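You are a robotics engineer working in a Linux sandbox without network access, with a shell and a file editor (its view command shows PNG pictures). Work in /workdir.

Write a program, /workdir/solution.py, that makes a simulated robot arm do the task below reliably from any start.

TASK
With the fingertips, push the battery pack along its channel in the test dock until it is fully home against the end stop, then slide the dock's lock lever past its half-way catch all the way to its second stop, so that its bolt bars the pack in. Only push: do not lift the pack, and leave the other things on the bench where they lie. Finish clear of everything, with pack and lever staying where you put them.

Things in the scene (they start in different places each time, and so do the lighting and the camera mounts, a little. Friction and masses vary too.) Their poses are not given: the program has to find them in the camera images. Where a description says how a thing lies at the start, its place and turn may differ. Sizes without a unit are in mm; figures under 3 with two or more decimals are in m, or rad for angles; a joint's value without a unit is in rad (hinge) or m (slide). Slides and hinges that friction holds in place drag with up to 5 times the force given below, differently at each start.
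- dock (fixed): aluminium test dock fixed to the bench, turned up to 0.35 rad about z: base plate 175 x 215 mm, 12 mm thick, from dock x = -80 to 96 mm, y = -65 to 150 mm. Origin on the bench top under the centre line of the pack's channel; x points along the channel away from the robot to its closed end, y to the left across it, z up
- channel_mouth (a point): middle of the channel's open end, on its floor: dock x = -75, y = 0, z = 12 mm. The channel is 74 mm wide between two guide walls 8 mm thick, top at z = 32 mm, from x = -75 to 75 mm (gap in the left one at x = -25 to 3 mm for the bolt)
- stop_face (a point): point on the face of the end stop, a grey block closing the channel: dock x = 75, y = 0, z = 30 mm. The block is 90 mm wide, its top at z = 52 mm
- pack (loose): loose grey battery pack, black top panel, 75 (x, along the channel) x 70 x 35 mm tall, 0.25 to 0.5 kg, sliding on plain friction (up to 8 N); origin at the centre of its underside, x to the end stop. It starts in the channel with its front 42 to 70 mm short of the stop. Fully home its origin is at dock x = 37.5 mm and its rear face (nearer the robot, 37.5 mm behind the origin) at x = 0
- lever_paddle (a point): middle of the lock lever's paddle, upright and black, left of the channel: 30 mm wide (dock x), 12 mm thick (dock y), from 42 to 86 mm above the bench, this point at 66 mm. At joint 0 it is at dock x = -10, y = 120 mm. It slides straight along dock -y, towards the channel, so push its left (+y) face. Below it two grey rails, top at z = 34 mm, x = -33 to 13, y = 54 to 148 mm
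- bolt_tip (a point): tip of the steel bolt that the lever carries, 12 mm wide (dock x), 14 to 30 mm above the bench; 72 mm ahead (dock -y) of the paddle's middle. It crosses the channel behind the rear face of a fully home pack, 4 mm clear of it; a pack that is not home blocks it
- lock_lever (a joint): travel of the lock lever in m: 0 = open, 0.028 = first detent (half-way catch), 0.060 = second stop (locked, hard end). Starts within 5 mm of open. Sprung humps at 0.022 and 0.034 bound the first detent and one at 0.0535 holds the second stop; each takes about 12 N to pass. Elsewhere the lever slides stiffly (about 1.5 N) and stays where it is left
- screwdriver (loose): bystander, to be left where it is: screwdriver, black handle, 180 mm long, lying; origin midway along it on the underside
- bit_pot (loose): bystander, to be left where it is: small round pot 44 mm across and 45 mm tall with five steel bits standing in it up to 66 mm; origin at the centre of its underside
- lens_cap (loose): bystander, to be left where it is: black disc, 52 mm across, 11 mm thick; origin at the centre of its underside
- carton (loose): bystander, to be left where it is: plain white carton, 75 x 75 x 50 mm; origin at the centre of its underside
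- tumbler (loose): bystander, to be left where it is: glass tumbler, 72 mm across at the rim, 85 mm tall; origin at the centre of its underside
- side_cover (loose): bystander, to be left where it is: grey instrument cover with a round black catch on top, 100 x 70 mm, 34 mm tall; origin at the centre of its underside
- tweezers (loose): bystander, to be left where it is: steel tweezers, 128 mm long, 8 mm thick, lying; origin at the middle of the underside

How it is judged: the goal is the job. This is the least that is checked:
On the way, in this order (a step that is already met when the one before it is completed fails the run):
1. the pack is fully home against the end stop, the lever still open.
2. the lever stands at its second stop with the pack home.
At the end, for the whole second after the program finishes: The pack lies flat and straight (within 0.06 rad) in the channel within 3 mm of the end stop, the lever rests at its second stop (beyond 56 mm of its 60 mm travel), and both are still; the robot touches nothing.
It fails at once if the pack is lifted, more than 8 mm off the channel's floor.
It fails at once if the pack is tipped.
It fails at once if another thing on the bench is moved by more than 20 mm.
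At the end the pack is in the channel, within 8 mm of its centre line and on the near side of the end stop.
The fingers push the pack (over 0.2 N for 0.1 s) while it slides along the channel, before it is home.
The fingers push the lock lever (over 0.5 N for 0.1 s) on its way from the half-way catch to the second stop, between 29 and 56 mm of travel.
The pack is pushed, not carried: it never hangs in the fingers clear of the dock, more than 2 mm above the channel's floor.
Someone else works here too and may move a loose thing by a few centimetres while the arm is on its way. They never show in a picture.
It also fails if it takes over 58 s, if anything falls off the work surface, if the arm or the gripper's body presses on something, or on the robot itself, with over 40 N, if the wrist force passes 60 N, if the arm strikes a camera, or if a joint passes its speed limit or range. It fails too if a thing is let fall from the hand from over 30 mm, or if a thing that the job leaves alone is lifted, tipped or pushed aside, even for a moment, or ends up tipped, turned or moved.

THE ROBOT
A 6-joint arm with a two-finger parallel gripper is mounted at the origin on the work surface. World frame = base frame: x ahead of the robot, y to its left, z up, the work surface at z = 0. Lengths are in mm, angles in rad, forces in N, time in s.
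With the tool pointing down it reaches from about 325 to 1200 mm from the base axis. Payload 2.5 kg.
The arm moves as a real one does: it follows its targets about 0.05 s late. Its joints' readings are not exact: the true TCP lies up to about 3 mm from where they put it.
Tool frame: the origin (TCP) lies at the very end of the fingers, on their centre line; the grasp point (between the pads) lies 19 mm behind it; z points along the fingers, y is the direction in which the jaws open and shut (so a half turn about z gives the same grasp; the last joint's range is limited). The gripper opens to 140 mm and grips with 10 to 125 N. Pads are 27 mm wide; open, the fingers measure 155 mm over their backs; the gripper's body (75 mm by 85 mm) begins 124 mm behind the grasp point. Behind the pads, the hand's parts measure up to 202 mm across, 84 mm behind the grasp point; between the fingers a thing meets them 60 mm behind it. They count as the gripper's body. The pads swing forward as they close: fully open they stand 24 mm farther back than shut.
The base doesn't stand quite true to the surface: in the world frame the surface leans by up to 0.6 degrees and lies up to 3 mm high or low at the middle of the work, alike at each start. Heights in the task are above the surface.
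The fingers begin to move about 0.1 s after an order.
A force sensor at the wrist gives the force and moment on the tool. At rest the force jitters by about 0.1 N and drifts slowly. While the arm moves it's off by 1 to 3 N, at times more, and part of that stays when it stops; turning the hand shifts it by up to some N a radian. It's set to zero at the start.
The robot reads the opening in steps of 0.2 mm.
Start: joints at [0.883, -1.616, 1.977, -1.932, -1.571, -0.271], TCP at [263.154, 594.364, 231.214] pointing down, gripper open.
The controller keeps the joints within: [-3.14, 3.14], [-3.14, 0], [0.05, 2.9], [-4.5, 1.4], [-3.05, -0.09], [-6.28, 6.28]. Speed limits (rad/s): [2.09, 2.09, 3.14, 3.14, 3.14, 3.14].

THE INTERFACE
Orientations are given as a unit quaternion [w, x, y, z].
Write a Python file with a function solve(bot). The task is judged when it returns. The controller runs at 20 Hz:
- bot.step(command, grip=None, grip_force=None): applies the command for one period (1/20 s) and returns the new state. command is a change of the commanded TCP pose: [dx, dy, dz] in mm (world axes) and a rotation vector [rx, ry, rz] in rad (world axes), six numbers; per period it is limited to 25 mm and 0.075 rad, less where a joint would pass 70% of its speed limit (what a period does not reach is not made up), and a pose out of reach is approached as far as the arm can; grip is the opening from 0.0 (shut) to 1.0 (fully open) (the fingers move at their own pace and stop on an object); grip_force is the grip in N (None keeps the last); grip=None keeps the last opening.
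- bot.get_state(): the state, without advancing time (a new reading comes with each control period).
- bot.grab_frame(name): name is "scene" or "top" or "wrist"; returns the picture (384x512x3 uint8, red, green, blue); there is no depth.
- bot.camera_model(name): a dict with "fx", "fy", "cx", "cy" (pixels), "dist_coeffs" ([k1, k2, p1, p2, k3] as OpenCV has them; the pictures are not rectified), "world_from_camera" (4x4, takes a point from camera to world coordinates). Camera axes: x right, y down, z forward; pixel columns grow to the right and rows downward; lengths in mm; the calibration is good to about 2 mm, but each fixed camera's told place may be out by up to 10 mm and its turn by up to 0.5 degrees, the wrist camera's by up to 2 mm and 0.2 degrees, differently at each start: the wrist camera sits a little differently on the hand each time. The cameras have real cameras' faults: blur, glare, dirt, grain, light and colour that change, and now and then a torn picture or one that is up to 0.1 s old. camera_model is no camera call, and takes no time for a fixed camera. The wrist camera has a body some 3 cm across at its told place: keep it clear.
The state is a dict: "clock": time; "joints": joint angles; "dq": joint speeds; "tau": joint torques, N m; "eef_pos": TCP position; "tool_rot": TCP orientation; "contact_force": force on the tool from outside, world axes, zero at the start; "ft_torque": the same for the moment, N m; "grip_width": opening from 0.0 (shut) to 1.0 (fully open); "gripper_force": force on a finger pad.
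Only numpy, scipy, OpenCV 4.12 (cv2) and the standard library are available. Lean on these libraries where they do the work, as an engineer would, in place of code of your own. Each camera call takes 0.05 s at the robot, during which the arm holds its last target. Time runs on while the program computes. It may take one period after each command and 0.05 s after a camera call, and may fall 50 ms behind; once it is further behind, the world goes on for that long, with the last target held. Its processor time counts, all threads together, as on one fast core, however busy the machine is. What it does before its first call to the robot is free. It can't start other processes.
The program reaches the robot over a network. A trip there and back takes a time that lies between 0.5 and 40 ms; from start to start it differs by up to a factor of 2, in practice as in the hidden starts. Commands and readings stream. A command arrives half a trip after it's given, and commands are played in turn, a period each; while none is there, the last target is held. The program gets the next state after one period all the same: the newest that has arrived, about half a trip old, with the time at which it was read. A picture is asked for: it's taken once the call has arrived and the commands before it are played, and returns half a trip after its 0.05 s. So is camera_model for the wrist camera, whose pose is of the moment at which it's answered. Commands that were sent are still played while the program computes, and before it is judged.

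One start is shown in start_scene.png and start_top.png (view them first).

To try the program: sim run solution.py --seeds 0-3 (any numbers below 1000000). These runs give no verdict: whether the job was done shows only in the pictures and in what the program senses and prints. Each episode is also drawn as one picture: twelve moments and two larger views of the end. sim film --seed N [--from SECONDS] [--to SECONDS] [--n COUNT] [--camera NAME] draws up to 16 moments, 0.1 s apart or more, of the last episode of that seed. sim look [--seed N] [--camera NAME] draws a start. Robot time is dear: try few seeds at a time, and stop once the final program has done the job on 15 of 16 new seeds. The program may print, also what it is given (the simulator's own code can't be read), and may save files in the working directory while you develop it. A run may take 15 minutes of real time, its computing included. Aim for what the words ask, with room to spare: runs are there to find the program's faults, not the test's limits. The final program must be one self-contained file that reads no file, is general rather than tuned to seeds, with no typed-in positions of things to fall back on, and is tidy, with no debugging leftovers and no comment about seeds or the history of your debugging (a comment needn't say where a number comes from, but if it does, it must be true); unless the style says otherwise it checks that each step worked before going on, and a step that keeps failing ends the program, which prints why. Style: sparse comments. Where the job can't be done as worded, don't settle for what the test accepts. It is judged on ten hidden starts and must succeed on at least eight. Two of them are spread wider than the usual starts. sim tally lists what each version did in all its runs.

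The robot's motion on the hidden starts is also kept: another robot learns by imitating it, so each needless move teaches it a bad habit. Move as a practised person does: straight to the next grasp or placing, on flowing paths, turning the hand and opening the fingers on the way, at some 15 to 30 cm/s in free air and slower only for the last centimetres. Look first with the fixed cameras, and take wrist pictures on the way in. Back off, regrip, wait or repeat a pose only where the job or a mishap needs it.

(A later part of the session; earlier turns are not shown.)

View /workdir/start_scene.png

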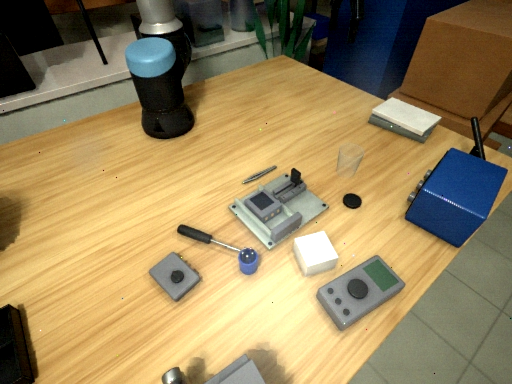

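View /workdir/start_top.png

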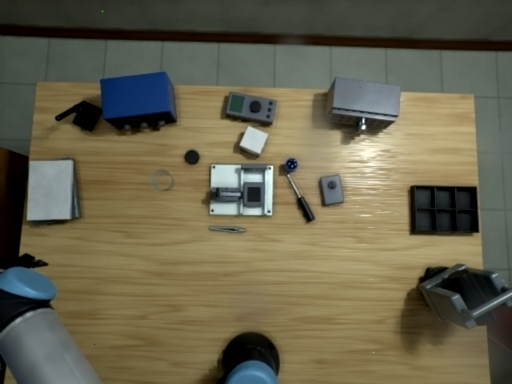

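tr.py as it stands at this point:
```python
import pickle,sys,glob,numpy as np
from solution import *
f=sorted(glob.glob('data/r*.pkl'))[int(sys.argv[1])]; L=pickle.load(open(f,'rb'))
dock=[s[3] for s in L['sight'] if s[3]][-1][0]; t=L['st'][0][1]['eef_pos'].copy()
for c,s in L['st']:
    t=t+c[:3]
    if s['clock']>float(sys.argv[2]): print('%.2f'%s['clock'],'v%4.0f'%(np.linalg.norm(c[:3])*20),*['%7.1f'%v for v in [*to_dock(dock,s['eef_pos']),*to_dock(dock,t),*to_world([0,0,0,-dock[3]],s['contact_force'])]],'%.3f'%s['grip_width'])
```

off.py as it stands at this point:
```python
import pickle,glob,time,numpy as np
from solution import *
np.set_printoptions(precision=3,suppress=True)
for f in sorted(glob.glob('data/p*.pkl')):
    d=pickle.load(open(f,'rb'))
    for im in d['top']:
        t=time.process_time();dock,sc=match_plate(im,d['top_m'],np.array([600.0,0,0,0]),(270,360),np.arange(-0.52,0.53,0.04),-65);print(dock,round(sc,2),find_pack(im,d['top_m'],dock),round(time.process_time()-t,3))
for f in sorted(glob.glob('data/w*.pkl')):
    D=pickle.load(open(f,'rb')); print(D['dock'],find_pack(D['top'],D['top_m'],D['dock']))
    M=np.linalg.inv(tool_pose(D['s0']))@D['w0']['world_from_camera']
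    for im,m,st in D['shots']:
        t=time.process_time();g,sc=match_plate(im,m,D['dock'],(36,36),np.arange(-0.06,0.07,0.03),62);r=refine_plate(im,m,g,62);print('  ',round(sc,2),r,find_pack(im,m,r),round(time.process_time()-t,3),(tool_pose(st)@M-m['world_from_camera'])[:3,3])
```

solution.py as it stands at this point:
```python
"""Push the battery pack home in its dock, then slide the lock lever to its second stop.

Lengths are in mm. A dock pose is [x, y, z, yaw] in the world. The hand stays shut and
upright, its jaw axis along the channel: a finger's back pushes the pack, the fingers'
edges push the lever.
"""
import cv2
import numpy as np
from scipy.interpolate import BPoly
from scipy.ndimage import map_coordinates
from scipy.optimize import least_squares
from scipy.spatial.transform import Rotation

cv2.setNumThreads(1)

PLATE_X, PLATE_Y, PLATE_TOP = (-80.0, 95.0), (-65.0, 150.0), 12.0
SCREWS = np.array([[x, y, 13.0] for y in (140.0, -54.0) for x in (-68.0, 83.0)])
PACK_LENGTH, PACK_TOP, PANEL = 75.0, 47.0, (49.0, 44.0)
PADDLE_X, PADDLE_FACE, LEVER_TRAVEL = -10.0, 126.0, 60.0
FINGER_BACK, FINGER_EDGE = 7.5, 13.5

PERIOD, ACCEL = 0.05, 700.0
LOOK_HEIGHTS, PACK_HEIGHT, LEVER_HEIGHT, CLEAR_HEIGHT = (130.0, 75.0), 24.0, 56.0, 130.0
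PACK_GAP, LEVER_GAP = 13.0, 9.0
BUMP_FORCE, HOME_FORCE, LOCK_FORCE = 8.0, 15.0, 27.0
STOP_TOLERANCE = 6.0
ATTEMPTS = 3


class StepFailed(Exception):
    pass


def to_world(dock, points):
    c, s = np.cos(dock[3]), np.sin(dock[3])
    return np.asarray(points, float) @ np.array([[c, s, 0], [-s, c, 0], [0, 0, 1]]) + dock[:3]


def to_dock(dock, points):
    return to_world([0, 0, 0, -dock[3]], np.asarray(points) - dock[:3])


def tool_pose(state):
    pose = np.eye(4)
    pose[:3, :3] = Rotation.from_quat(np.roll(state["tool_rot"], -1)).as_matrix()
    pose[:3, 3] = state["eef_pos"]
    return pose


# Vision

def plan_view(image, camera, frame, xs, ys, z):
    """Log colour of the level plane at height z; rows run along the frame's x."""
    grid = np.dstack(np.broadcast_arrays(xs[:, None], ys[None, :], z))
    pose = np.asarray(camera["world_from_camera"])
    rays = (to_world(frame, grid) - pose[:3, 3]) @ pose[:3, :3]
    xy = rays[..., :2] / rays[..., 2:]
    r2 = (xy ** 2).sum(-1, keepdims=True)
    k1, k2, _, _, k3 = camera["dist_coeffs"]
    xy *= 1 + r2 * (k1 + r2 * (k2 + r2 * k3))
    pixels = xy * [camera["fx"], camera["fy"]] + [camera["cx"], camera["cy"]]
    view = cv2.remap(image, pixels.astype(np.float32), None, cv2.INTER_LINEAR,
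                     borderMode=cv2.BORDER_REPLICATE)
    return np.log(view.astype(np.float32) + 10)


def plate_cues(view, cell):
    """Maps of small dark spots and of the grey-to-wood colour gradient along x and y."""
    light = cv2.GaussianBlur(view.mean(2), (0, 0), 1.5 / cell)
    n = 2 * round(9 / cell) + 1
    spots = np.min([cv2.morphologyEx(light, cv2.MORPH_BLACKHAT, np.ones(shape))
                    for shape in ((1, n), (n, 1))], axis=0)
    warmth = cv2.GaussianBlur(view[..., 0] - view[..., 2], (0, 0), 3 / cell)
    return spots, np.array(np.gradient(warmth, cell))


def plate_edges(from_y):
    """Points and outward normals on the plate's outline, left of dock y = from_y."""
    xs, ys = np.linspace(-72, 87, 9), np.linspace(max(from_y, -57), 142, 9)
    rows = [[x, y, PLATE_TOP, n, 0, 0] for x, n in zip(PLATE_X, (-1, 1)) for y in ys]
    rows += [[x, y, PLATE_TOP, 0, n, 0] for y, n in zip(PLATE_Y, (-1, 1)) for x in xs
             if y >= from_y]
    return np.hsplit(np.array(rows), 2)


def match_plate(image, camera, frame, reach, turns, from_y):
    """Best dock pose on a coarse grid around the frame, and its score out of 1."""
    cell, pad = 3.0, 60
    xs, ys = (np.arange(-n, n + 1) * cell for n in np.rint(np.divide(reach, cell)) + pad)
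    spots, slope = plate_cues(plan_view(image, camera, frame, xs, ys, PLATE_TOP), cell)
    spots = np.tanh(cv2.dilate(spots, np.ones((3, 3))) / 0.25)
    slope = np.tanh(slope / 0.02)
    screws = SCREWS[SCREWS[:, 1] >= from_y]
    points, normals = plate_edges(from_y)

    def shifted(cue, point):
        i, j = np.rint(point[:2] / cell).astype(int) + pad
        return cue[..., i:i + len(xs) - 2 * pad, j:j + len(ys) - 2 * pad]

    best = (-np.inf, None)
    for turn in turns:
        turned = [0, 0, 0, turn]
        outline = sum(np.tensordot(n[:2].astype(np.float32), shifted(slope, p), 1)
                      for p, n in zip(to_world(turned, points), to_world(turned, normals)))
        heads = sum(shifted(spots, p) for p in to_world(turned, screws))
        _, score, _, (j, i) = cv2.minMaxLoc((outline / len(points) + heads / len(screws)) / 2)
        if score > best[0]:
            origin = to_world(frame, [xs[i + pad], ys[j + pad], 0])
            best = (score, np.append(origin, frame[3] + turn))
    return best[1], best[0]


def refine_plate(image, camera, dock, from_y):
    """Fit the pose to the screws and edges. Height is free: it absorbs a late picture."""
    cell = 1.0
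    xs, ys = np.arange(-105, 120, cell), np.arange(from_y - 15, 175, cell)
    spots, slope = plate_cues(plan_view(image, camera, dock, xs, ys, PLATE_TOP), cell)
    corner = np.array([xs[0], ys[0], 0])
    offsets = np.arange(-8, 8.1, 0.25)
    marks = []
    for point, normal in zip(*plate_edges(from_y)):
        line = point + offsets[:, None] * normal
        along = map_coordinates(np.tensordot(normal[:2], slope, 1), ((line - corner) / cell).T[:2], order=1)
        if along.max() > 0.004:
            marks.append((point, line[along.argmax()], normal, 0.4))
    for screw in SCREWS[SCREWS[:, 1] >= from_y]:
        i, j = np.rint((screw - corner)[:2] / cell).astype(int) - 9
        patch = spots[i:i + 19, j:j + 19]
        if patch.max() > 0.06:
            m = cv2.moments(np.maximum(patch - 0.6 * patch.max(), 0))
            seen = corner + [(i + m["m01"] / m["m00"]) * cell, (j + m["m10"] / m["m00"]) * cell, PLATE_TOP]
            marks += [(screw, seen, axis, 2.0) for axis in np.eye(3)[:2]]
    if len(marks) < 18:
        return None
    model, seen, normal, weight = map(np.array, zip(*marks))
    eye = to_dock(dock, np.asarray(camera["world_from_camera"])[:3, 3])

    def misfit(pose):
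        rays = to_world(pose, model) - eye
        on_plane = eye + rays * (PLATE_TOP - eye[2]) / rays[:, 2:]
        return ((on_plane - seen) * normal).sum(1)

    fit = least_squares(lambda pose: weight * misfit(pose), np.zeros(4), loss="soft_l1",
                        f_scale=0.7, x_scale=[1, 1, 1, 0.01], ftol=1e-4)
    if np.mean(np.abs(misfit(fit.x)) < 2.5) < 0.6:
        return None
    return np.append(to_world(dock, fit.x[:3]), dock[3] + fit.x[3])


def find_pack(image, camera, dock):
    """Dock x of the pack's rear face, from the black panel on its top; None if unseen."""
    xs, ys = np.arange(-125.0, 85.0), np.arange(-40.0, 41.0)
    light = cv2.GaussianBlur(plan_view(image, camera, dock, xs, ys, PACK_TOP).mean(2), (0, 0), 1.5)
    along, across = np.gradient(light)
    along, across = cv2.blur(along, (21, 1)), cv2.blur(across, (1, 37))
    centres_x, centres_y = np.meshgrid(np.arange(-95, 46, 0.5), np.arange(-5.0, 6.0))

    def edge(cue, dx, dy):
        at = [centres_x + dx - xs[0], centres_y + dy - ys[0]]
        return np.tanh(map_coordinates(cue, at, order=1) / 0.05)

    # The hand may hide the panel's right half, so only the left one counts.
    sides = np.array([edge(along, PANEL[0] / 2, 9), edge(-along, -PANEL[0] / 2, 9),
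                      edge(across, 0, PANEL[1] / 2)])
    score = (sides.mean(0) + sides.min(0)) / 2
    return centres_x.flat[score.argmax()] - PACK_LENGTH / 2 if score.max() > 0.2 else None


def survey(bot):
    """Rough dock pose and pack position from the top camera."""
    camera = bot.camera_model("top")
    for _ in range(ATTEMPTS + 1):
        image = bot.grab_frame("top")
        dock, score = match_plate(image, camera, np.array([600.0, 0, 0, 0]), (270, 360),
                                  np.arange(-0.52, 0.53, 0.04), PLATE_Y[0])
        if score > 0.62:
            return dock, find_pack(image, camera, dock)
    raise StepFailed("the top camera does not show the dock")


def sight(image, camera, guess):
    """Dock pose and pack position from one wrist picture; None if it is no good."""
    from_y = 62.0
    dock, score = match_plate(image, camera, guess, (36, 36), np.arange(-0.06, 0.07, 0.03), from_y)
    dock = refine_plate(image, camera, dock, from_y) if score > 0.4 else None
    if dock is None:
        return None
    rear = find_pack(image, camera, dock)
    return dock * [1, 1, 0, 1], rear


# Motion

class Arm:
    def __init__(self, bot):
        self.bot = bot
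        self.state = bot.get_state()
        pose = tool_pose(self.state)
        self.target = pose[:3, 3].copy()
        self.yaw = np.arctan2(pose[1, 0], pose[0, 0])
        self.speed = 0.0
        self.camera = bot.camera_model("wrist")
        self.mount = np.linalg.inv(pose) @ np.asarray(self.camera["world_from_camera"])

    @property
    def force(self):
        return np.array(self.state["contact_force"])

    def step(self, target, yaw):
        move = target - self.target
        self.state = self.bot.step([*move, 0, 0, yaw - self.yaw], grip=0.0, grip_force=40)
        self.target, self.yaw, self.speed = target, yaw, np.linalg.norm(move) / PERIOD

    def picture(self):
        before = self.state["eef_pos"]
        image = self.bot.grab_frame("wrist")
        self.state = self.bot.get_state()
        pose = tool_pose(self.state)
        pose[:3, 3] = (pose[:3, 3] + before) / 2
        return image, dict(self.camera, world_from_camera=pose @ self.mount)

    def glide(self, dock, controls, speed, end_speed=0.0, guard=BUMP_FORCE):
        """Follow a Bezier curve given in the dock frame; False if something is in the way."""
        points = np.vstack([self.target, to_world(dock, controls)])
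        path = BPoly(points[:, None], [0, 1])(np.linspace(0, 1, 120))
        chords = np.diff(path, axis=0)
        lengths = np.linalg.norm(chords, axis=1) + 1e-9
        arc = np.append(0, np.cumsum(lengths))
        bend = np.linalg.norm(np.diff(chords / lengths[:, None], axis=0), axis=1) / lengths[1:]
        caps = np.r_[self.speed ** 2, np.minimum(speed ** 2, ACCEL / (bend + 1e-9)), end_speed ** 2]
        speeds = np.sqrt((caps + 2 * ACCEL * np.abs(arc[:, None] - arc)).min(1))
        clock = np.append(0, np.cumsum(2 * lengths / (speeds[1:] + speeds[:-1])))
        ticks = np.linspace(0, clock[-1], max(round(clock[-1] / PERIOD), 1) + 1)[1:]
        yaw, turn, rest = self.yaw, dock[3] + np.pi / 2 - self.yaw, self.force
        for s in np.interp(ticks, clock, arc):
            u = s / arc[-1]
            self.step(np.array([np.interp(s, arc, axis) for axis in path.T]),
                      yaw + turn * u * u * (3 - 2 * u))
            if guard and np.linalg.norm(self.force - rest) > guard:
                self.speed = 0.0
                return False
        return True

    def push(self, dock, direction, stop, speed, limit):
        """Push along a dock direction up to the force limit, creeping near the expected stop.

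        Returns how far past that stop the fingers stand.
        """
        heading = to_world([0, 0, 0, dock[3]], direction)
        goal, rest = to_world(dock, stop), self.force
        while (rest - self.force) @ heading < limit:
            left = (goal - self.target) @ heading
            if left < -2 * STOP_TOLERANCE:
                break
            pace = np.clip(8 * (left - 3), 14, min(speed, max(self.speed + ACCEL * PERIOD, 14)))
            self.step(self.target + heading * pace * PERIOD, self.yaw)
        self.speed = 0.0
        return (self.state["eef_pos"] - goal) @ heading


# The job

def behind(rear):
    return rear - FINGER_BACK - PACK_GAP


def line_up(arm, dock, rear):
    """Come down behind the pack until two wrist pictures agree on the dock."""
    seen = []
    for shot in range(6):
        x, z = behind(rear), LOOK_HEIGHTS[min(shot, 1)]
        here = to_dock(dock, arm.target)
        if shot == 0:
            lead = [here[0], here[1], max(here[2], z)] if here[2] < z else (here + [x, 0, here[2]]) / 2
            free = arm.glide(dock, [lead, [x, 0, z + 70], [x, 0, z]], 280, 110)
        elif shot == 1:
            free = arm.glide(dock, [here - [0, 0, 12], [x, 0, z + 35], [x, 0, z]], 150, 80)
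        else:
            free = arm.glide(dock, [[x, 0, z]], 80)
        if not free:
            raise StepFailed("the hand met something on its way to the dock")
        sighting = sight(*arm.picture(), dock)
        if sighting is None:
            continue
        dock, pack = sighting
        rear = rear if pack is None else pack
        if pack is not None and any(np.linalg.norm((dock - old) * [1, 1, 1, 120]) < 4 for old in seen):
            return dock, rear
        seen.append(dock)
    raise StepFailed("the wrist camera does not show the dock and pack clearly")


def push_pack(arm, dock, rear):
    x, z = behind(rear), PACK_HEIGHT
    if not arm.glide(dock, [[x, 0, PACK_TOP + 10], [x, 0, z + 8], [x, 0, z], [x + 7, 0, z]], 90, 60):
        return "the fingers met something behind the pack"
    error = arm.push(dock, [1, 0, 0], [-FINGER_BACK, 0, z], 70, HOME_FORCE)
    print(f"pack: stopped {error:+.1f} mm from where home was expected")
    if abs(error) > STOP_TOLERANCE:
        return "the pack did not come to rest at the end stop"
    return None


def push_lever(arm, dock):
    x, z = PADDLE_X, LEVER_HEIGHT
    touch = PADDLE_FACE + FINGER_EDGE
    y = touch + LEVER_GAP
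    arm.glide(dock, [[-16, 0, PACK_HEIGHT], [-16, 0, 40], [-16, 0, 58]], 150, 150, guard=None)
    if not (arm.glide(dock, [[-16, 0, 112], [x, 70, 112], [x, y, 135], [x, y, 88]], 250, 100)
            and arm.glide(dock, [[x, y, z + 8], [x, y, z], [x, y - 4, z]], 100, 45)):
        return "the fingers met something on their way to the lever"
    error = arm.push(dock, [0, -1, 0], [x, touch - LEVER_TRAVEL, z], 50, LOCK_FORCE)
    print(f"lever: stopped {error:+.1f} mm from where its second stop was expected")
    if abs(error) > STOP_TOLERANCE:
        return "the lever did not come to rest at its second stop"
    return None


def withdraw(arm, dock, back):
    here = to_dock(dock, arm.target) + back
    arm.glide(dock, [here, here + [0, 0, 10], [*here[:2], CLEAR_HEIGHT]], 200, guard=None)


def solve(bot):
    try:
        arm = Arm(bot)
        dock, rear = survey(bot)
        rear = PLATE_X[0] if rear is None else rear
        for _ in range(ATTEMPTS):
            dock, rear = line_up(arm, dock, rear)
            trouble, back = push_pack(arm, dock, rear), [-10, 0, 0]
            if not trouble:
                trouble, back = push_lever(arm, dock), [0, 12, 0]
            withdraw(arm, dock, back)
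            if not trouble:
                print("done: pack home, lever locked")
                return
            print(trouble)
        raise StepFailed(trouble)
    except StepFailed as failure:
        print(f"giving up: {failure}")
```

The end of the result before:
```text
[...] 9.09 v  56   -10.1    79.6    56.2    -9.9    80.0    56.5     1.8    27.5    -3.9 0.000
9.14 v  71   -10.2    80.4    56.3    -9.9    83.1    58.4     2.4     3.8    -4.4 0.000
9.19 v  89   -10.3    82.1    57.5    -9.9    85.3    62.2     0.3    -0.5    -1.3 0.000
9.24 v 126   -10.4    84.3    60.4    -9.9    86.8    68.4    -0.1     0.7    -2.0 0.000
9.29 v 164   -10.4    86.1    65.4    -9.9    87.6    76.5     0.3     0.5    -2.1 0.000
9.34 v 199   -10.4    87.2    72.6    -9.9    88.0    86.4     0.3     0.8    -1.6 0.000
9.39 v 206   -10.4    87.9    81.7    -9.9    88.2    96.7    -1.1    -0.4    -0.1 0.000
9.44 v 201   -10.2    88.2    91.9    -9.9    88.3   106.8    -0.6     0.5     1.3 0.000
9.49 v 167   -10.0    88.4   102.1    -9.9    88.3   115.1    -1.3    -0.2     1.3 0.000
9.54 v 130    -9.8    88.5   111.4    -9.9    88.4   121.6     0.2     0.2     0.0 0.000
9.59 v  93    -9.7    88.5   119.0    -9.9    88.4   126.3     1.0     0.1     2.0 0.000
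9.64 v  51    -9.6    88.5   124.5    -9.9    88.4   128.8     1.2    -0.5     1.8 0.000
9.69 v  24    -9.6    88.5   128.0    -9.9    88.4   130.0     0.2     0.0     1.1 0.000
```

```bash
cd /workdir; python3 - <<'E'
s=open('solution.py').read()
s=s.replace('''BUMP_FORCE, HOME_FORCE, LOCK_FORCE = 8.0, 15.0, 27.0
STOP_TOLERANCE = 6.0
''','''BUMP_FORCE = 8.0
PACK_FORCES, LEVER_FORCES = (22.0, 12.0), (32.0, 26.0)  # limit on the way, limit at the stop
CREEP_SPEED, STOP_TOLERANCE = 11.0, 6.0
''')
a=s.index('    def push(self'); 
s=s[:a]+'''    def push(self, dock, direction, stop, speed, limits):
        """Push along a dock direction until stopped, easing off under load and near the stop.

        Returns how far past the expected stop the fingers stand.
        """
        heading = to_world([0, 0, 0, dock[3]], direction)
        goal, rest = to_world(dock, stop), self.force
        while True:
            past = (self.state["eef_pos"] - goal) @ heading
            load = np.linalg.norm(self.force - rest)
            limit = limits[1] if past > -STOP_TOLERANCE else limits[0]
            if load > limit or past > STOP_TOLERANCE:
                self.speed = 0.0
                return past
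            left = (goal - self.target) @ heading
            pace = min(speed, speed * (1.3 - load / limits[0]), 8 * (left - 2),
                       self.speed + ACCEL * PERIOD)
            self.step(self.target + heading * max(pace, CREEP_SPEED) * PERIOD, self.yaw)


# The job

def behind(rear):
    return rear - FINGER_BACK - PACK_GAP


def line_up(arm, dock, rear):
    """Come down behind the pack, taking wrist pictures until two agree on the dock."""
    seen = []
    for shot in range(6):
        x, z = behind(rear), LOOK_HEIGHTS[min(shot, 1)]
        here = to_dock(dock, arm.target)
        if shot == 0:
            midway = (here + [x, 0, here[2]]) / 2
            free = arm.glide(dock, [midway, [x, 0, max(z, here[2] - 30)], [x, 0, z]], 280, 110)
        elif shot == 1:
            free = arm.glide(dock, [here - [0, 0, 12], [x, 0, z + 35], [x, 0, z]], 150, 80)
        else:
            free = arm.glide(dock, [[x, 0, z]], 80)
        if not free:
            raise StepFailed("the hand met something on its way to the dock")
        sighting = sight(*arm.picture(), dock)
        if sighting is None:
            continue
        dock, pack = sighting
        rear = min(rear, PLATE_X[0]) if pack is None else pack
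        if any(np.linalg.norm((dock - earlier) * [1, 1, 1, 120]) < 4 for earlier in seen):
            return dock, rear
        seen.append(dock)
    raise StepFailed("the wrist camera does not show the dock clearly")


def lift(arm, dock, back, height, end_speed=0.0):
    """Ease back from whatever the fingers touch and rise."""
    clear = to_dock(dock, arm.target) + back
    top = np.append(clear[:2], max(height, clear[2] + 10))
    arm.glide(dock, [clear, clear + [0, 0, 10], top], 200, end_speed, guard=None)


def push_pack(arm, dock, rear):
    """Returns what went wrong, or None."""
    x, z = behind(rear), PACK_HEIGHT
    if not arm.glide(dock, [[x, 0, PACK_TOP + 18], [x, 0, z + 8], [x, 0, z], [x + 7, 0, z]], 90, 60):
        return "the fingers met something behind the pack"
    past = arm.push(dock, [1, 0, 0], [-FINGER_BACK, 0, z], 65, PACK_FORCES)
    if abs(past) > STOP_TOLERANCE:
        return f"the pack's push ended {past:+.0f} mm from the end stop"
    print(f"pack home: end stop felt {past:+.1f} mm from where it was seen")
    return None


def push_lever(arm, dock):
    """Returns what went wrong, or None."""
    touch = PADDLE_FACE + FINGER_EDGE
    x, y, z = PADDLE_X, touch + LEVER_GAP, LEVER_HEIGHT
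    lift(arm, dock, [-10, 0, 0], PACK_TOP + 11, 150)
    above = np.append(to_dock(dock, arm.target)[:2], 112)
    if not (arm.glide(dock, [above, [x, 70, 112], [x, y, 135], [x, y, 88]], 250, 100)
            and arm.glide(dock, [[x, y, z + 8], [x, y, z], [x, y - 4, z]], 100, 45)):
        return "the fingers met something on their way to the lever"
    past = arm.push(dock, [0, -1, 0], [x, touch - LEVER_TRAVEL, z], 45, LEVER_FORCES)
    if abs(past) > STOP_TOLERANCE:
        return f"the lever's push ended {past:+.0f} mm from its second stop"
    print(f"lever locked: second stop felt {past:+.1f} mm from where it was seen")
    return None


def solve(bot):
    arm = Arm(bot)
    try:
        dock, rear = survey(bot)
        for attempt in range(ATTEMPTS):
            dock, rear = line_up(arm, dock, rear)
            already_home = attempt > 0 and rear > -2.5
            trouble, back = None if already_home else push_pack(arm, dock, rear), [-10, 0, 0]
            if not trouble:
                trouble, back = push_lever(arm, dock), [0, 10, 0]
            lift(arm, dock, back, CLEAR_HEIGHT)
            if not trouble:
                return
            print(trouble)
        raise StepFailed(f"{ATTEMPTS} attempts failed")
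    except StepFailed as failure:
        print(f"giving up: {failure}")
'''
s=s.replace('''            return dock, find_pack(image, camera, dock)
''','''            rear = find_pack(image, camera, dock)
            return dock, PLATE_X[0] if rear is None else rear
''')
open('solution.py','w').write(s)
E
for i in $(seq 100 139); do p=$(sim look --seed $i --camera top | awk '{print $2}'); cp $p data/top$i.png; done
cat > off2.py <<'E'
import pickle,glob,time,numpy as np
from solution import *
np.set_printoptions(precision=3,suppress=True)
A=(np.array([600.0,0,0,0]),(270,360),np.arange(-0.52,0.53,0.04),-65)
for f in sorted(glob.glob('data/p*.pkl')):
    d=pickle.load(open(f,'rb')); print('scene',match_plate(d['scene'][0],d['scene_m'],*A),match_plate(d['top'][0],d['top_m'],*A)[0])
m=d['top_m'];out=[]
for f in sorted(glob.glob('data/top*.png')):
    im=cv2.imread(f)[...,::-1].copy();dock,sc=match_plate(im,m,*A);print(f,dock,round(sc,2),find_pack(im,m,dock))
    out.append(np.exp(plan_view(im,m,dock,np.arange(200,-200,-2.),np.arange(290,-150,-2.),12))-10)
cv2.imwrite('a.png',np.vstack([np.hstack(out[i:i+8]) for i in range(0,40,8)])[...,::-1].astype(np.uint8))
E
python3 off2.py
```

View /workdir/a.png

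```text
scene (array([507.  ,  33.  ,   0.  ,   0.16]), 0.9541159868240356) [501.    27.     0.     0.12]
scene (array([534.  ,  30.  ,   0.  ,  -0.32]), 0.8488670587539673) [546.    27.     0.    -0.32]
scene (array([540.  , -54.  ,   0.  ,  -0.36]), 0.8891537189483643) [552.   -57.     0.    -0.36]
scene (array([504.  ,   6.  ,   0.  ,   0.08]), 0.8944116830825806) [492.    21.     0.     0.08]
scene (array([507.  ,  30.  ,   0.  ,   0.12]), 0.9762516617774963) [510.    30.     0.     0.08]
scene (array([ 594.  , -111.  ,    0.  ,    0.28]), 1.0454020500183105) [ 588.   -108.      0.      0.24]
data/top100.png [528.    78.     0.    -0.04] 0.98 -67.5
data/top101.png [513.    30.     0.    -0.04] 0.96 -70.0
data/top102.png [ 552.   -117.      0.      0.24] 0.89 -57.0
data/top103.png [579.    72.     0.    -0.24] 0.96 -57.5
data/top104.png [513.   -45.     0.    -0.16] 0.98 -53.0
data/top105.png [525.    63.     0.    -0.04] 0.91 -65.0
data/top106.png [ 549.   -126.      0.     -0.04] 0.97 -47.5
data/top107.png [507.    12.     0.     0.16] 0.97 -63.0
data/top108.png [576.   -21.     0.    -0.16] 0.85 -71.0
data/top109.png [510.    72.     0.    -0.16] 0.97 -60.0
data/top110.png [ 519.   -123.      0.      0.28] 0.93 -69.0
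data/top111.png [ 597.   -168.      0.      0.12] 0.96 -53.5
data/top112.png [495.    87.     0.    -0.36] 1.06 -74.5
data/top113.png [ 483.   -210.      0.      0.08] 0.88 -60.5
data/top114.png [ 489.   -141.      0.     -0.36] 1.08 -59.0
data/top115.png [516.   -63.     0.     0.24] 0.89 -80.0
data/top116.png [489.   -69.     0.     0.32] 0.91 -62.0
data/top117.png [477.   -39.     0.    -0.12] 1.0 -59.5
data/top118.png [540.   -6.    0.    0.2] 0.92 -54.0
data/top119.png [576.   -87.     0.    -0.24] 0.94 -67.0
data/top120.png [ 534.   -192.      0.      0.12] 0.88 -60.0
data/top121.png [ 498.   -114.      0.      0.08] 0.98 -61.0
data/top122.png [ 567.  -171.     0.    -0.2] 1.0 -53.0
data/top123.png [519.   -54.     0.    -0.24] 0.92 -69.0
data/top124.png [ 603.   -144.      0.     -0.12] 0.91 -71.0
data/top125.png [537.   -63.     0.    -0.24] 0.98 -73.0
data/top126.png [495.    96.     0.    -0.24] 0.94 -64.0
data/top127.png [510.     6.     0.     0.28] 0.94 -69.0
data/top128.png [ 621.   -108.      0.     -0.32] 0.98 -67.0
data/top129.png [ 528.   -222.      0.     -0.12] 0.97 -60.0
data/top130.png [ 468.   -153.      0.     -0.12] 0.93 -53.0
data/top131.png [537.    21.     0.    -0.28] 0.99 -73.5
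data/top132.png [ 576.   -129.      0.      0.16] 0.96 -67.0
data/top133.png [483.     9.     0.    -0.28] 0.98 -56.5
data/top134.png [522.   -93.     0.    -0.36] 1.0 -55.5
data/top135.png [504.   -27.     0.     0.32] 1.02 -53.5
data/top136.png [522.   -51.     0.    -0.08] 0.92 -56.5
data/top137.png [ 624.   -117.      0.     -0.12] 0.8 -60.0
data/top138.png [555.     3.     0.     0.32] 1.02 -52.0
data/top139.png [555.    18.     0.     0.28] 0.97 -71.5
```

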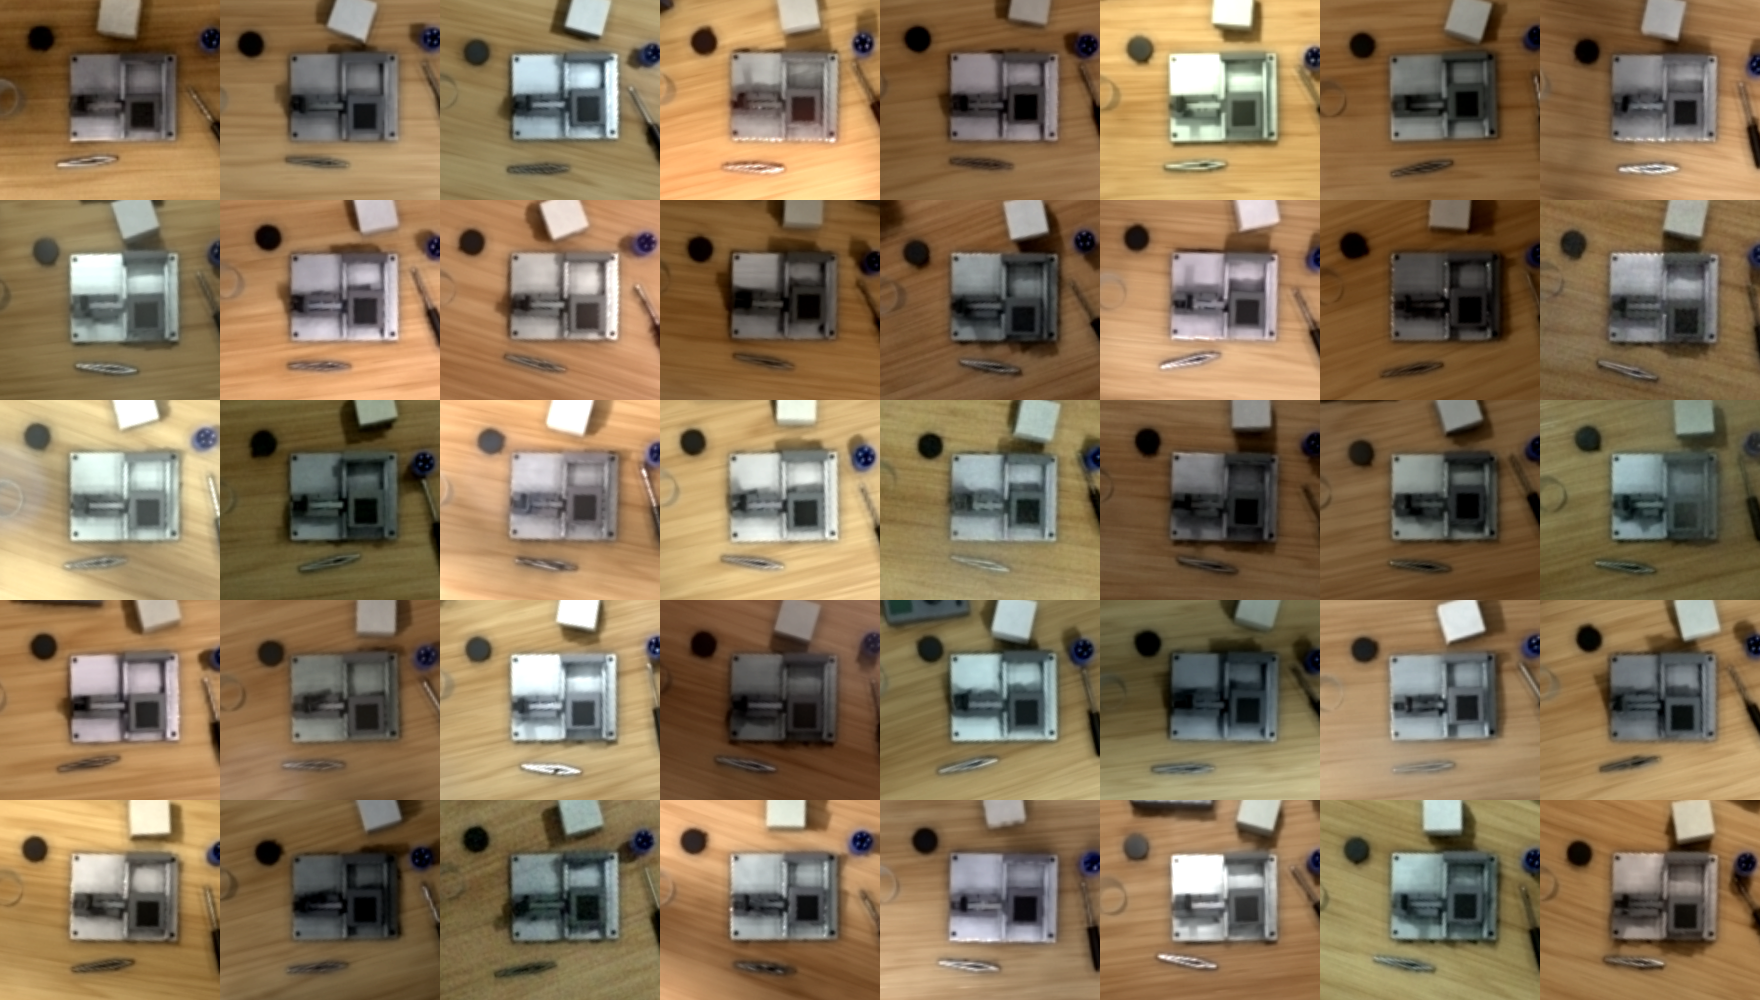

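```bash
cd /workdir; python3 - <<'E'
s=open('solution.py').read()
s=s.replace('''from the top camera."""
    camera = bot.camera_model("top")
    for _ in range(ATTEMPTS + 1):
        image = bot.grab_frame("top")
''','''from a fixed camera."""
    for name in ("top", "scene") * 2:
        camera, image = bot.camera_model(name), bot.grab_frame(name)
''').replace("the top camera does not show","the fixed cameras do not show").replace("(270, 360)","(270, 420)").replace("and its score out of 1.","and its score (near 1 is good).")
open('solution.py','w').write(s)
E
cat solution.py wrap.txt > dev.py; sim run dev.py --seeds 123,129,137,112,116,130
```

```text
seed 123: ran (11.84 s)
  peaks (forces smoothed over 0.04 s; joint_speed as a share of its limit): {'wrist_N': 30.09, 'joint_speed': 0.33}
  printed:
    survey (array([528.  , -48.  ,   0.  ,  -0.24]), np.float64(-70.0))
    sight (array([522.834, -56.027,   0.   ,  -0.224]), np.float64(-69.0))
    sight (array([522.45 , -56.573,   0.   ,  -0.224]), np.float64(-69.0))
    pack home: end stop felt +1.7 mm from where it was seen
    lever locked: second stop felt +0.7 mm from where it was seen
    /workdir/data/r1799223290046.pkl
seed 129: ran (12.16 s)
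  peaks (forces smoothed over 0.04 s; joint_speed as a share of its limit): {'wrist_N': 30.6, 'joint_speed': 0.35}
  printed:
    survey (array([ 540.  , -195.  ,    0.  ,   -0.12]), np.float64(-60.0))
    sight (array([ 544.751, -196.729,   -0.   ,   -0.149]), np.float64(-60.0))
    sight (array([ 544.652, -196.801,   -0.   ,   -0.151]), np.float64(-60.0))
    pack home: end stop felt +0.4 mm from where it was seen
    lever locked: second stop felt +0.4 mm from where it was seen
    /workdir/data/r1799223289420.pkl
seed 137: ran (12.04 s)
  peaks (forces smoothed over 0.04 s; joint_speed as a share of its limit): {'wrist_N': 32.33, 'joint_speed': 0.3}
  printed:
    survey (array([606.  , -93.  ,   0.  ,  -0.12]), np.float64(-60.5))
    sight (array([613.143, -98.589,   0.   ,  -0.113]), np.float64(-58.0))
    sight (array([613.164, -99.016,   0.   ,  -0.113]), np.float64(-58.0))
    pack home: end stop felt +0.3 mm from where it was seen
    lever locked: second stop felt +2.5 mm from where it was seen
    /workdir/data/r1799223289772.pkl
seed 112: ran (11.18 s)
  peaks (forces smoothed over 0.04 s; joint_speed as a share of its limit): {'wrist_N': 30.96, 'joint_speed': 0.33}
  printed:
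    survey (array([483.  ,  99.  ,   0.  ,  -0.36]), np.float64(-73.5))
    sight (array([483.31 ,  90.745,   0.   ,  -0.338]), np.float64(-71.5))
    sight (array([483.352,  90.549,   0.   ,  -0.34 ]), np.float64(-71.0))
    pack home: end stop felt +0.9 mm from where it was seen
    lever locked: second stop felt +1.3 mm from where it was seen
    /workdir/data/r1799223289222.pkl
seed 116: ran (11.97 s)
  peaks (forces smoothed over 0.04 s; joint_speed as a share of its limit): {'wrist_N': 29.88, 'joint_speed': 0.38}
  printed:
    survey (array([477.  , -57.  ,   0.  ,   0.32]), np.float64(-61.0))
    sight (array([483.553, -64.771,   0.   ,   0.312]), np.float64(-61.0))
    sight (array([483.555, -64.934,   0.   ,   0.31 ]), np.float64(-62.0))
    pack home: end stop felt +0.8 mm from where it was seen
    lever locked: second stop felt +2.7 mm from where it was seen
    /workdir/data/r1799223301025.pkl
seed 130: ran (11.67 s)
  peaks (forces smoothed over 0.04 s; joint_speed as a share of its limit): {'wrist_N': 29.65, 'joint_speed': 0.37}
  printed:
    survey (array([ 495.  , -156.  ,    0.  ,   -0.08]), np.float64(-55.5))
    sight (array([ 497.141, -164.4  ,   -0.   ,   -0.065]), np.float64(-55.0))
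    sight (array([ 496.657, -164.478,   -0.   ,   -0.065]), np.float64(-55.0))
    pack home: end stop felt -1.9 mm from where it was seen
    lever locked: second stop felt +0.1 mm from where it was seen
    /workdir/data/r1799223301052.pkl
seed 112 drawn, picture: /workdir/pics/film_17_112.png
seed 116 drawn, picture: /workdir/pics/film_17_116.png
seed 123 drawn, picture: /workdir/pics/film_17_123.png
seed 129 drawn, picture: /workdir/pics/film_17_129.png
seed 130 drawn, picture: /workdir/pics/film_17_130.png
seed 137 drawn, picture: /workdir/pics/film_17_137.png
6 run
```

```bash
cd /workdir; cat > chk.py <<'E'
import pickle,glob,sys,numpy as np
from solution import *
np.set_printoptions(precision=1,suppress=True,linewidth=200)
out=[];rng=np.random.default_rng(0)
for f in sorted(glob.glob('data/r*.pkl'))[-int(sys.argv[1]):]:
    L=pickle.load(open(f,'rb')); dock=[s[3] for s in L['sight'] if s[3]][-1][0]
    P=to_dock(dock,[s['eef_pos'] for c,s in L['st']]);F=to_world([0,0,0,-dock[3]],[s['contact_force'] for c,s in L['st']]);N=np.linalg.norm(F,axis=1)
    pk=(P[:,2]<25); lv=(P[:,2]<57)&(P[:,1]>60)
    print(f,'pack way %.1f'%N[pk&(P[:,0]<-14)].max(),'end',N[pk][-9:],'humps %.1f'%N[lv&(P[:,1]>85)].max(),'end',N[lv][-7:],'free %.1f'%N[~pk&~lv].max())
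    e=[]
    for im,c,g,r in L['sight']:
        for k in range(10):
            q=sight(im,c,r[0]+rng.uniform(-1,1,4)*[28,28,0,.05]); e.append([99]*5 if q is None else [*abs(q[0]-r[0])*[1,1,1,120],abs(q[1]-r[1])])
    print('   sight spread',np.max(e,0))
    im,m=L['end']['scene'];T=np.linalg.inv(m['world_from_camera']);p=T@[*to_world(dock,[10,40,30]),1];u=int(p[0]/p[2]*m['fx']+m['cx']);v=int(p[1]/p[2]*m['fy']+m['cy'])
    out.append(cv2.resize(cv2.getRectSubPix(im,(130,110),(u,v)),None,fx=4,fy=4,interpolation=cv2.INTER_CUBIC))
cv2.imwrite('a.png',np.vstack([np.hstack(out[i:i+3]) for i in range(0,len(out)-2,3)] or [np.hstack(out)])[...,::-1])
E
python3 chk.py 6
```

View /workdir/a.png

```text
data/r1799223289222.pkl pack way 1.5 end [ 1.4  1.2  1.3  1.2  9.  16.2 19.8  5.   0.8] humps 20.0 end [10.5 16.8 23.5 29.8 32.6 22.4  1.8] free 3.4
   sight spread [0.4 0.1 0.  0.1 0.5]
data/r1799223289420.pkl pack way 2.9 end [ 0.6  0.6  1.   2.1  9.7 18.6 27.2 16.   1.2] humps 20.9 end [10.3 16.4 22.8 28.6 32.7 22.4  1.6] free 3.0
   sight spread [0.4 0.1 0.  0.1 0. ]
data/r1799223289772.pkl pack way 2.1 end [ 0.7  0.4  0.9  0.8  5.1 15.9 23.9 12.4  1.4] humps 18.5 end [15.7 20.6 25.8 30.8 34.2 25.   4.2] free 3.4
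   sight spread [0.3 0.2 0.  0.2 0. ]
data/r1799223290046.pkl pack way 3.9 end [ 1.3  1.1  0.9  0.9 11.  19.3 27.3 15.6  0.9] humps 18.0 end [12.6 18.  23.1 28.4 31.9 23.3  2.7] free 3.8
   sight spread [0.2 0.1 0.  0.2 0. ]
data/r1799223301025.pkl pack way 1.4 end [ 1.4  1.4  1.1  1.   9.6 16.3 22.   8.2  1.2] humps 24.6 end [ 6.   7.2 19.  28.  32.8 13.9  1.1] free 3.1
   sight spread [0.2 0.2 0.  0.1 1. ]
data/r1799223301052.pkl pack way 1.7 end [ 0.3  0.5  0.9  1.5 10.6 21.1 28.1 10.7  1.5] humps 23.5 end [ 5.6 14.6 21.3 28.3 32.1 16.   0.6] free 3.5
   sight spread [0.2 0.2 0.  0.1 0. ]
```

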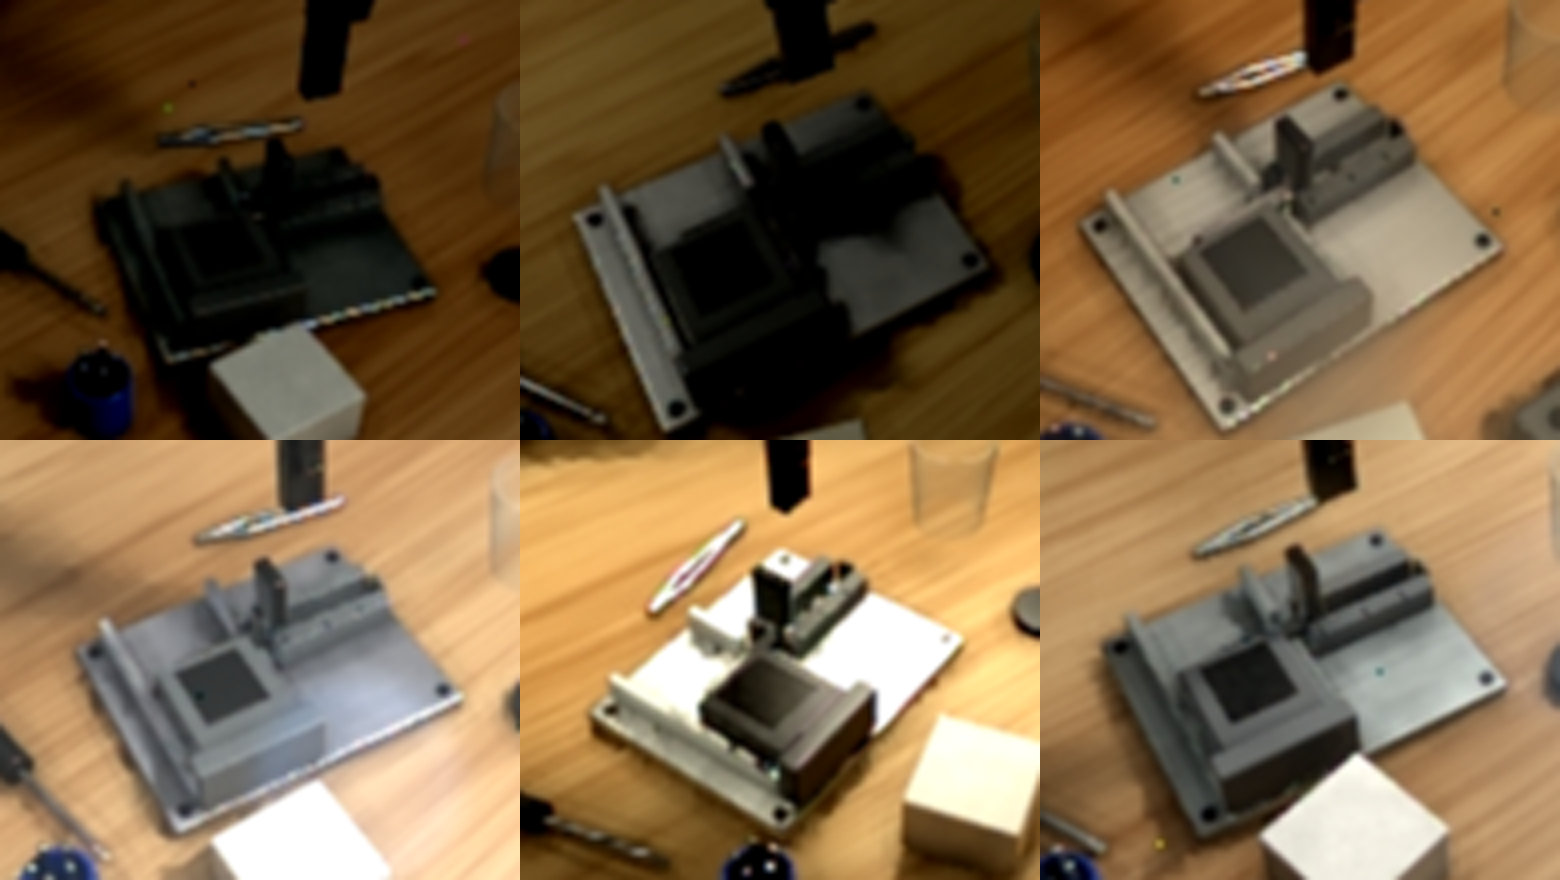

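```bash
cd /workdir; python3 - <<'E'
s=open('solution.py').read()
s=s.replace("(32.0, 26.0)","(33.0, 30.0)")
s=s.replace("CREEP_SPEED, STOP_TOLERANCE = 11.0, 6.0","CREEP_SPEED = 11.0\nSTOP_EARLIEST, STOP_LATEST = -6.0, 10.0")
s=s.replace("past > -STOP_TOLERANCE","past > STOP_EARLIEST").replace("or past > STOP_TOLERANCE","or past >= STOP_LATEST")
s=s.replace("if abs(past) > STOP_TOLERANCE:","if not STOP_EARLIEST < past < STOP_LATEST:")
open('solution.py','w').write(s)
E
cat solution.py wrap.txt > fault.py; cat >> fault.py <<'E'
_pp=push_pack; N=[0]
def push_pack(arm,dock,rear):
    N[0]+=1
    if N[0]>1: return _pp(arm,dock,rear)
    x,z=behind(rear),PACK_HEIGHT
    arm.glide(dock,[[x,0,65],[x,0,z+8],[x,0,z],[x+7,0,z]],90,60); arm.glide(dock,[[-30,0,z]],60)
E
sim run fault.py --seeds 7; python3 tr.py -1 6.5 | awk 'NR<110 && NR%2' 
```

```text
seed 7: ran (17.64 s)
  peaks (forces smoothed over 0.04 s; joint_speed as a share of its limit): {'wrist_N': 57.16, 'joint_speed': 0.33}
  printed:
    survey (array([ 561., -162.,    0.,   -0.]), np.float64(-55.0))
    sight (array([ 559.854, -164.435,    0.   ,    0.009]), np.float64(-52.0))
    sight (array([ 560.109, -164.202,    0.   ,    0.009]), np.float64(-52.5))
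    the lever's push ended -45 mm from its second stop
    sight (array([ 551.189, -183.619,    0.   ,    0.008]), np.float64(-28.0))
    sight (array([ 560.364, -164.607,    0.   ,    0.009]), np.float64(-29.0))
    sight (array([ 561.126, -163.741,    0.   ,    0.009]), np.float64(-29.0))
    pack home: end stop felt +0.1 mm from where it was seen
    lever locked: second stop felt +0.1 mm from where it was seen
    /workdir/data/r1799223354338.pkl
seed 7 drawn, picture: /workdir/pics/film_18_7.png
1 run
6.51 v  97   -10.9   148.0    89.7   -10.9   147.8    83.2    -0.8     0.7    -0.5 -0.000
6.61 v  97   -11.0   148.2    79.6   -10.9   147.7    73.5     0.6    -0.3     0.8 -0.000
6.71 v  97   -11.0   147.9    69.9   -10.9   147.4    63.8    -0.2     0.3    -0.3 -0.000
6.81 v  58   -11.1   147.1    60.7   -10.9   145.5    56.8    -0.4    -0.1    -0.7 -0.000
6.91 v  45   -11.3   144.6    56.0   -10.9   141.5    56.0    -0.2     0.7    -0.9 -0.000
7.01 v  45   -11.1   140.2    55.8   -10.9   137.0    56.0    -0.1     0.2    -0.1 -0.000
7.11 v  45   -11.0   135.7    56.0   -10.9   132.5    56.0     0.0     5.0     1.4 0.000
7.21 v  45   -11.0   131.5    56.0   -10.9   128.0    56.0    -0.7     5.0     2.1 0.000
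7.31 v  45   -11.0   127.1    55.9   -10.9   123.5    56.0    -0.6     6.6     3.4 0.000
7.41 v  20   -10.9   124.4    55.9   -10.9   120.3    56.0    -6.2    47.6    27.8 0.000
7.51 v  53   -10.9   124.7    56.0   -10.9   123.8    56.6    -3.4    36.7    16.9 0.000
7.61 v  94   -11.4   126.4    58.0   -10.9   128.0    63.1    -0.2     0.3    -1.3 0.000
7.71 v 166   -11.4   129.2    67.5   -10.9   129.7    77.8     0.3     0.5    -1.7 0.000
7.81 v 203   -11.3   130.4    84.6   -10.9   130.2    97.8     0.1     0.7    -0.2 0.000
7.91 v 162   -11.0   130.5   104.7   -10.9   130.3   115.6    -0.0     0.6     1.0 0.000
8.01 v  89   -10.7   130.4   120.4   -10.9   130.3   126.4    -0.7    -0.4     1.9 0.000
8.11 v  24   -10.6   130.4   128.5   -10.9   130.3   130.0    -0.1     0.2     0.7 0.000
8.21 v  78   -11.5   128.8   130.3   -13.5   124.8   130.0     0.3     1.6     0.1 0.000
8.31 v 150   -15.4   121.2   130.1   -19.2   112.9   130.0     0.4     1.2    -0.5 0.000
8.41 v 222   -22.3   107.0   130.0   -28.1    94.6   130.0    -0.6     2.3    -0.3 0.000
8.51 v 283   -32.2    86.3   130.0   -39.8    70.2   130.0     0.1     1.5     0.4 0.000
8.61 v 284   -44.3    61.2   130.0   -52.1    44.6   130.0    -0.3     0.6     0.7 0.000
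8.71 v 237   -56.4    36.1   130.0   -63.1    21.7   130.0     0.5    -1.5    -1.6 0.000
8.81 v 165   -66.4    15.4   130.0   -71.1     5.1   130.0    -0.8    -1.3     0.5 0.000
8.97 v  89   -73.9    -0.8   129.7   -73.3    -1.5   125.7    -0.3     0.5     2.5 0.000
9.07 v 154   -71.5    -3.6   122.3   -68.1    -8.0   114.7    -0.8     1.9     0.9 0.000
9.18 v 157   -65.9   -10.5   110.4   -62.4   -15.1   101.9     1.2    -0.2    -0.5 0.000
9.28 v 157   -61.0   -16.7    96.8   -59.2   -19.1    87.1     0.5    -0.7    -1.1 0.000
9.38 v 103   -58.9   -19.4    82.2   -58.5   -20.0    75.0    -0.4    -0.1    -0.8 0.000
9.55 v  84   -57.5   -16.7    74.6   -55.1   -12.3    75.0     0.1    -0.0     0.4 0.000
9.65 v  83   -54.0    -9.3    74.9   -51.7    -4.6    75.0    -0.4     0.3     0.1 0.000
9.75 v  19   -51.1    -2.6    75.0   -50.2    -1.1    75.0     0.5     1.3    -0.4 0.000
9.92 v  67   -50.0    -0.8    73.7   -49.9    -0.8    69.9     0.2    -0.2     1.3 0.000
10.02 v  87   -49.7    -0.6    67.0   -49.7    -0.6    61.2     0.0     1.3    -0.0 0.000
10.12 v  87   -49.6    -0.3    58.1   -49.5    -0.4    52.6     0.3     0.1    -0.5 0.000
10.22 v  87   -49.5    -0.1    49.4   -49.2    -0.3    43.9    -0.7     0.8    -0.5 0.000
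10.32 v  87   -49.1    -0.1    40.7   -48.6    -0.3    35.2    -0.6     0.6    -0.6 0.000
10.42 v  83   -48.2     0.0    32.1   -46.8    -0.3    26.9    -1.0     0.0     0.6 0.000
10.52 v  54   -45.8     0.2    25.3   -42.4    -0.3    24.0    -0.8    -0.1    -0.9 0.000
10.62 v  65   -40.4     0.2    23.7   -35.9    -0.3    24.0    -0.6    -0.1     0.9 0.000
10.72 v  65   -33.7     0.0    23.9   -29.4    -0.3    24.0    -1.1     0.6     0.4 0.000
10.82 v  65   -27.3     0.0    23.9   -22.9    -0.3    24.0    -1.7     0.8     0.5 -0.000
10.92 v  65   -20.8     0.0    23.9   -16.4    -0.3    24.0    -1.1     0.5    -0.9 -0.000
11.02 v  34   -14.7     0.0    23.9   -11.9    -0.3    24.0     0.3     0.8    -1.1 -0.000
11.12 v  12   -11.4     0.0    23.9   -10.3    -0.3    24.0    -0.9     0.6    -1.2 -0.000
11.22 v  11   -10.1     0.1    23.9    -9.2    -0.3    24.0    -1.6    -0.1    -0.4 -0.000
11.32 v  11    -9.1     0.1    23.9    -8.1    -0.3    24.0    -1.2    -0.3    -0.5 -0.000
11.42 v  11    -8.0     0.1    23.9    -7.0    -0.3    24.0    -1.3     0.1    -0.9 -0.000
11.52 v  11    -7.4     0.1    23.8    -5.9    -0.3    24.0   -15.4     2.1    13.5 -0.000
11.62 v  48    -7.7     0.0    23.9    -9.0    -0.3    24.4    -8.4     1.1     6.3 -0.000
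11.72 v  77   -11.3     0.1    25.7   -13.8    -0.3    29.3    -0.6    -0.4    -0.8 -0.000
11.82 v 140   -15.2     0.2    32.9   -15.7    -0.3    41.5    -0.9    -0.5    -2.0 -0.000
11.92 v 159   -16.3     0.2    47.3   -15.9    -0.3    58.0    -0.0     0.2     0.5 -0.000
12.02 v 163   -16.0     0.7    64.0   -15.7     2.6    74.2    -0.6    -0.5    -0.1 -0.000
12.12 v 168   -15.4     5.6    79.4   -15.0    11.7    87.8    -0.0    -0.6     1.1 -0.000
```

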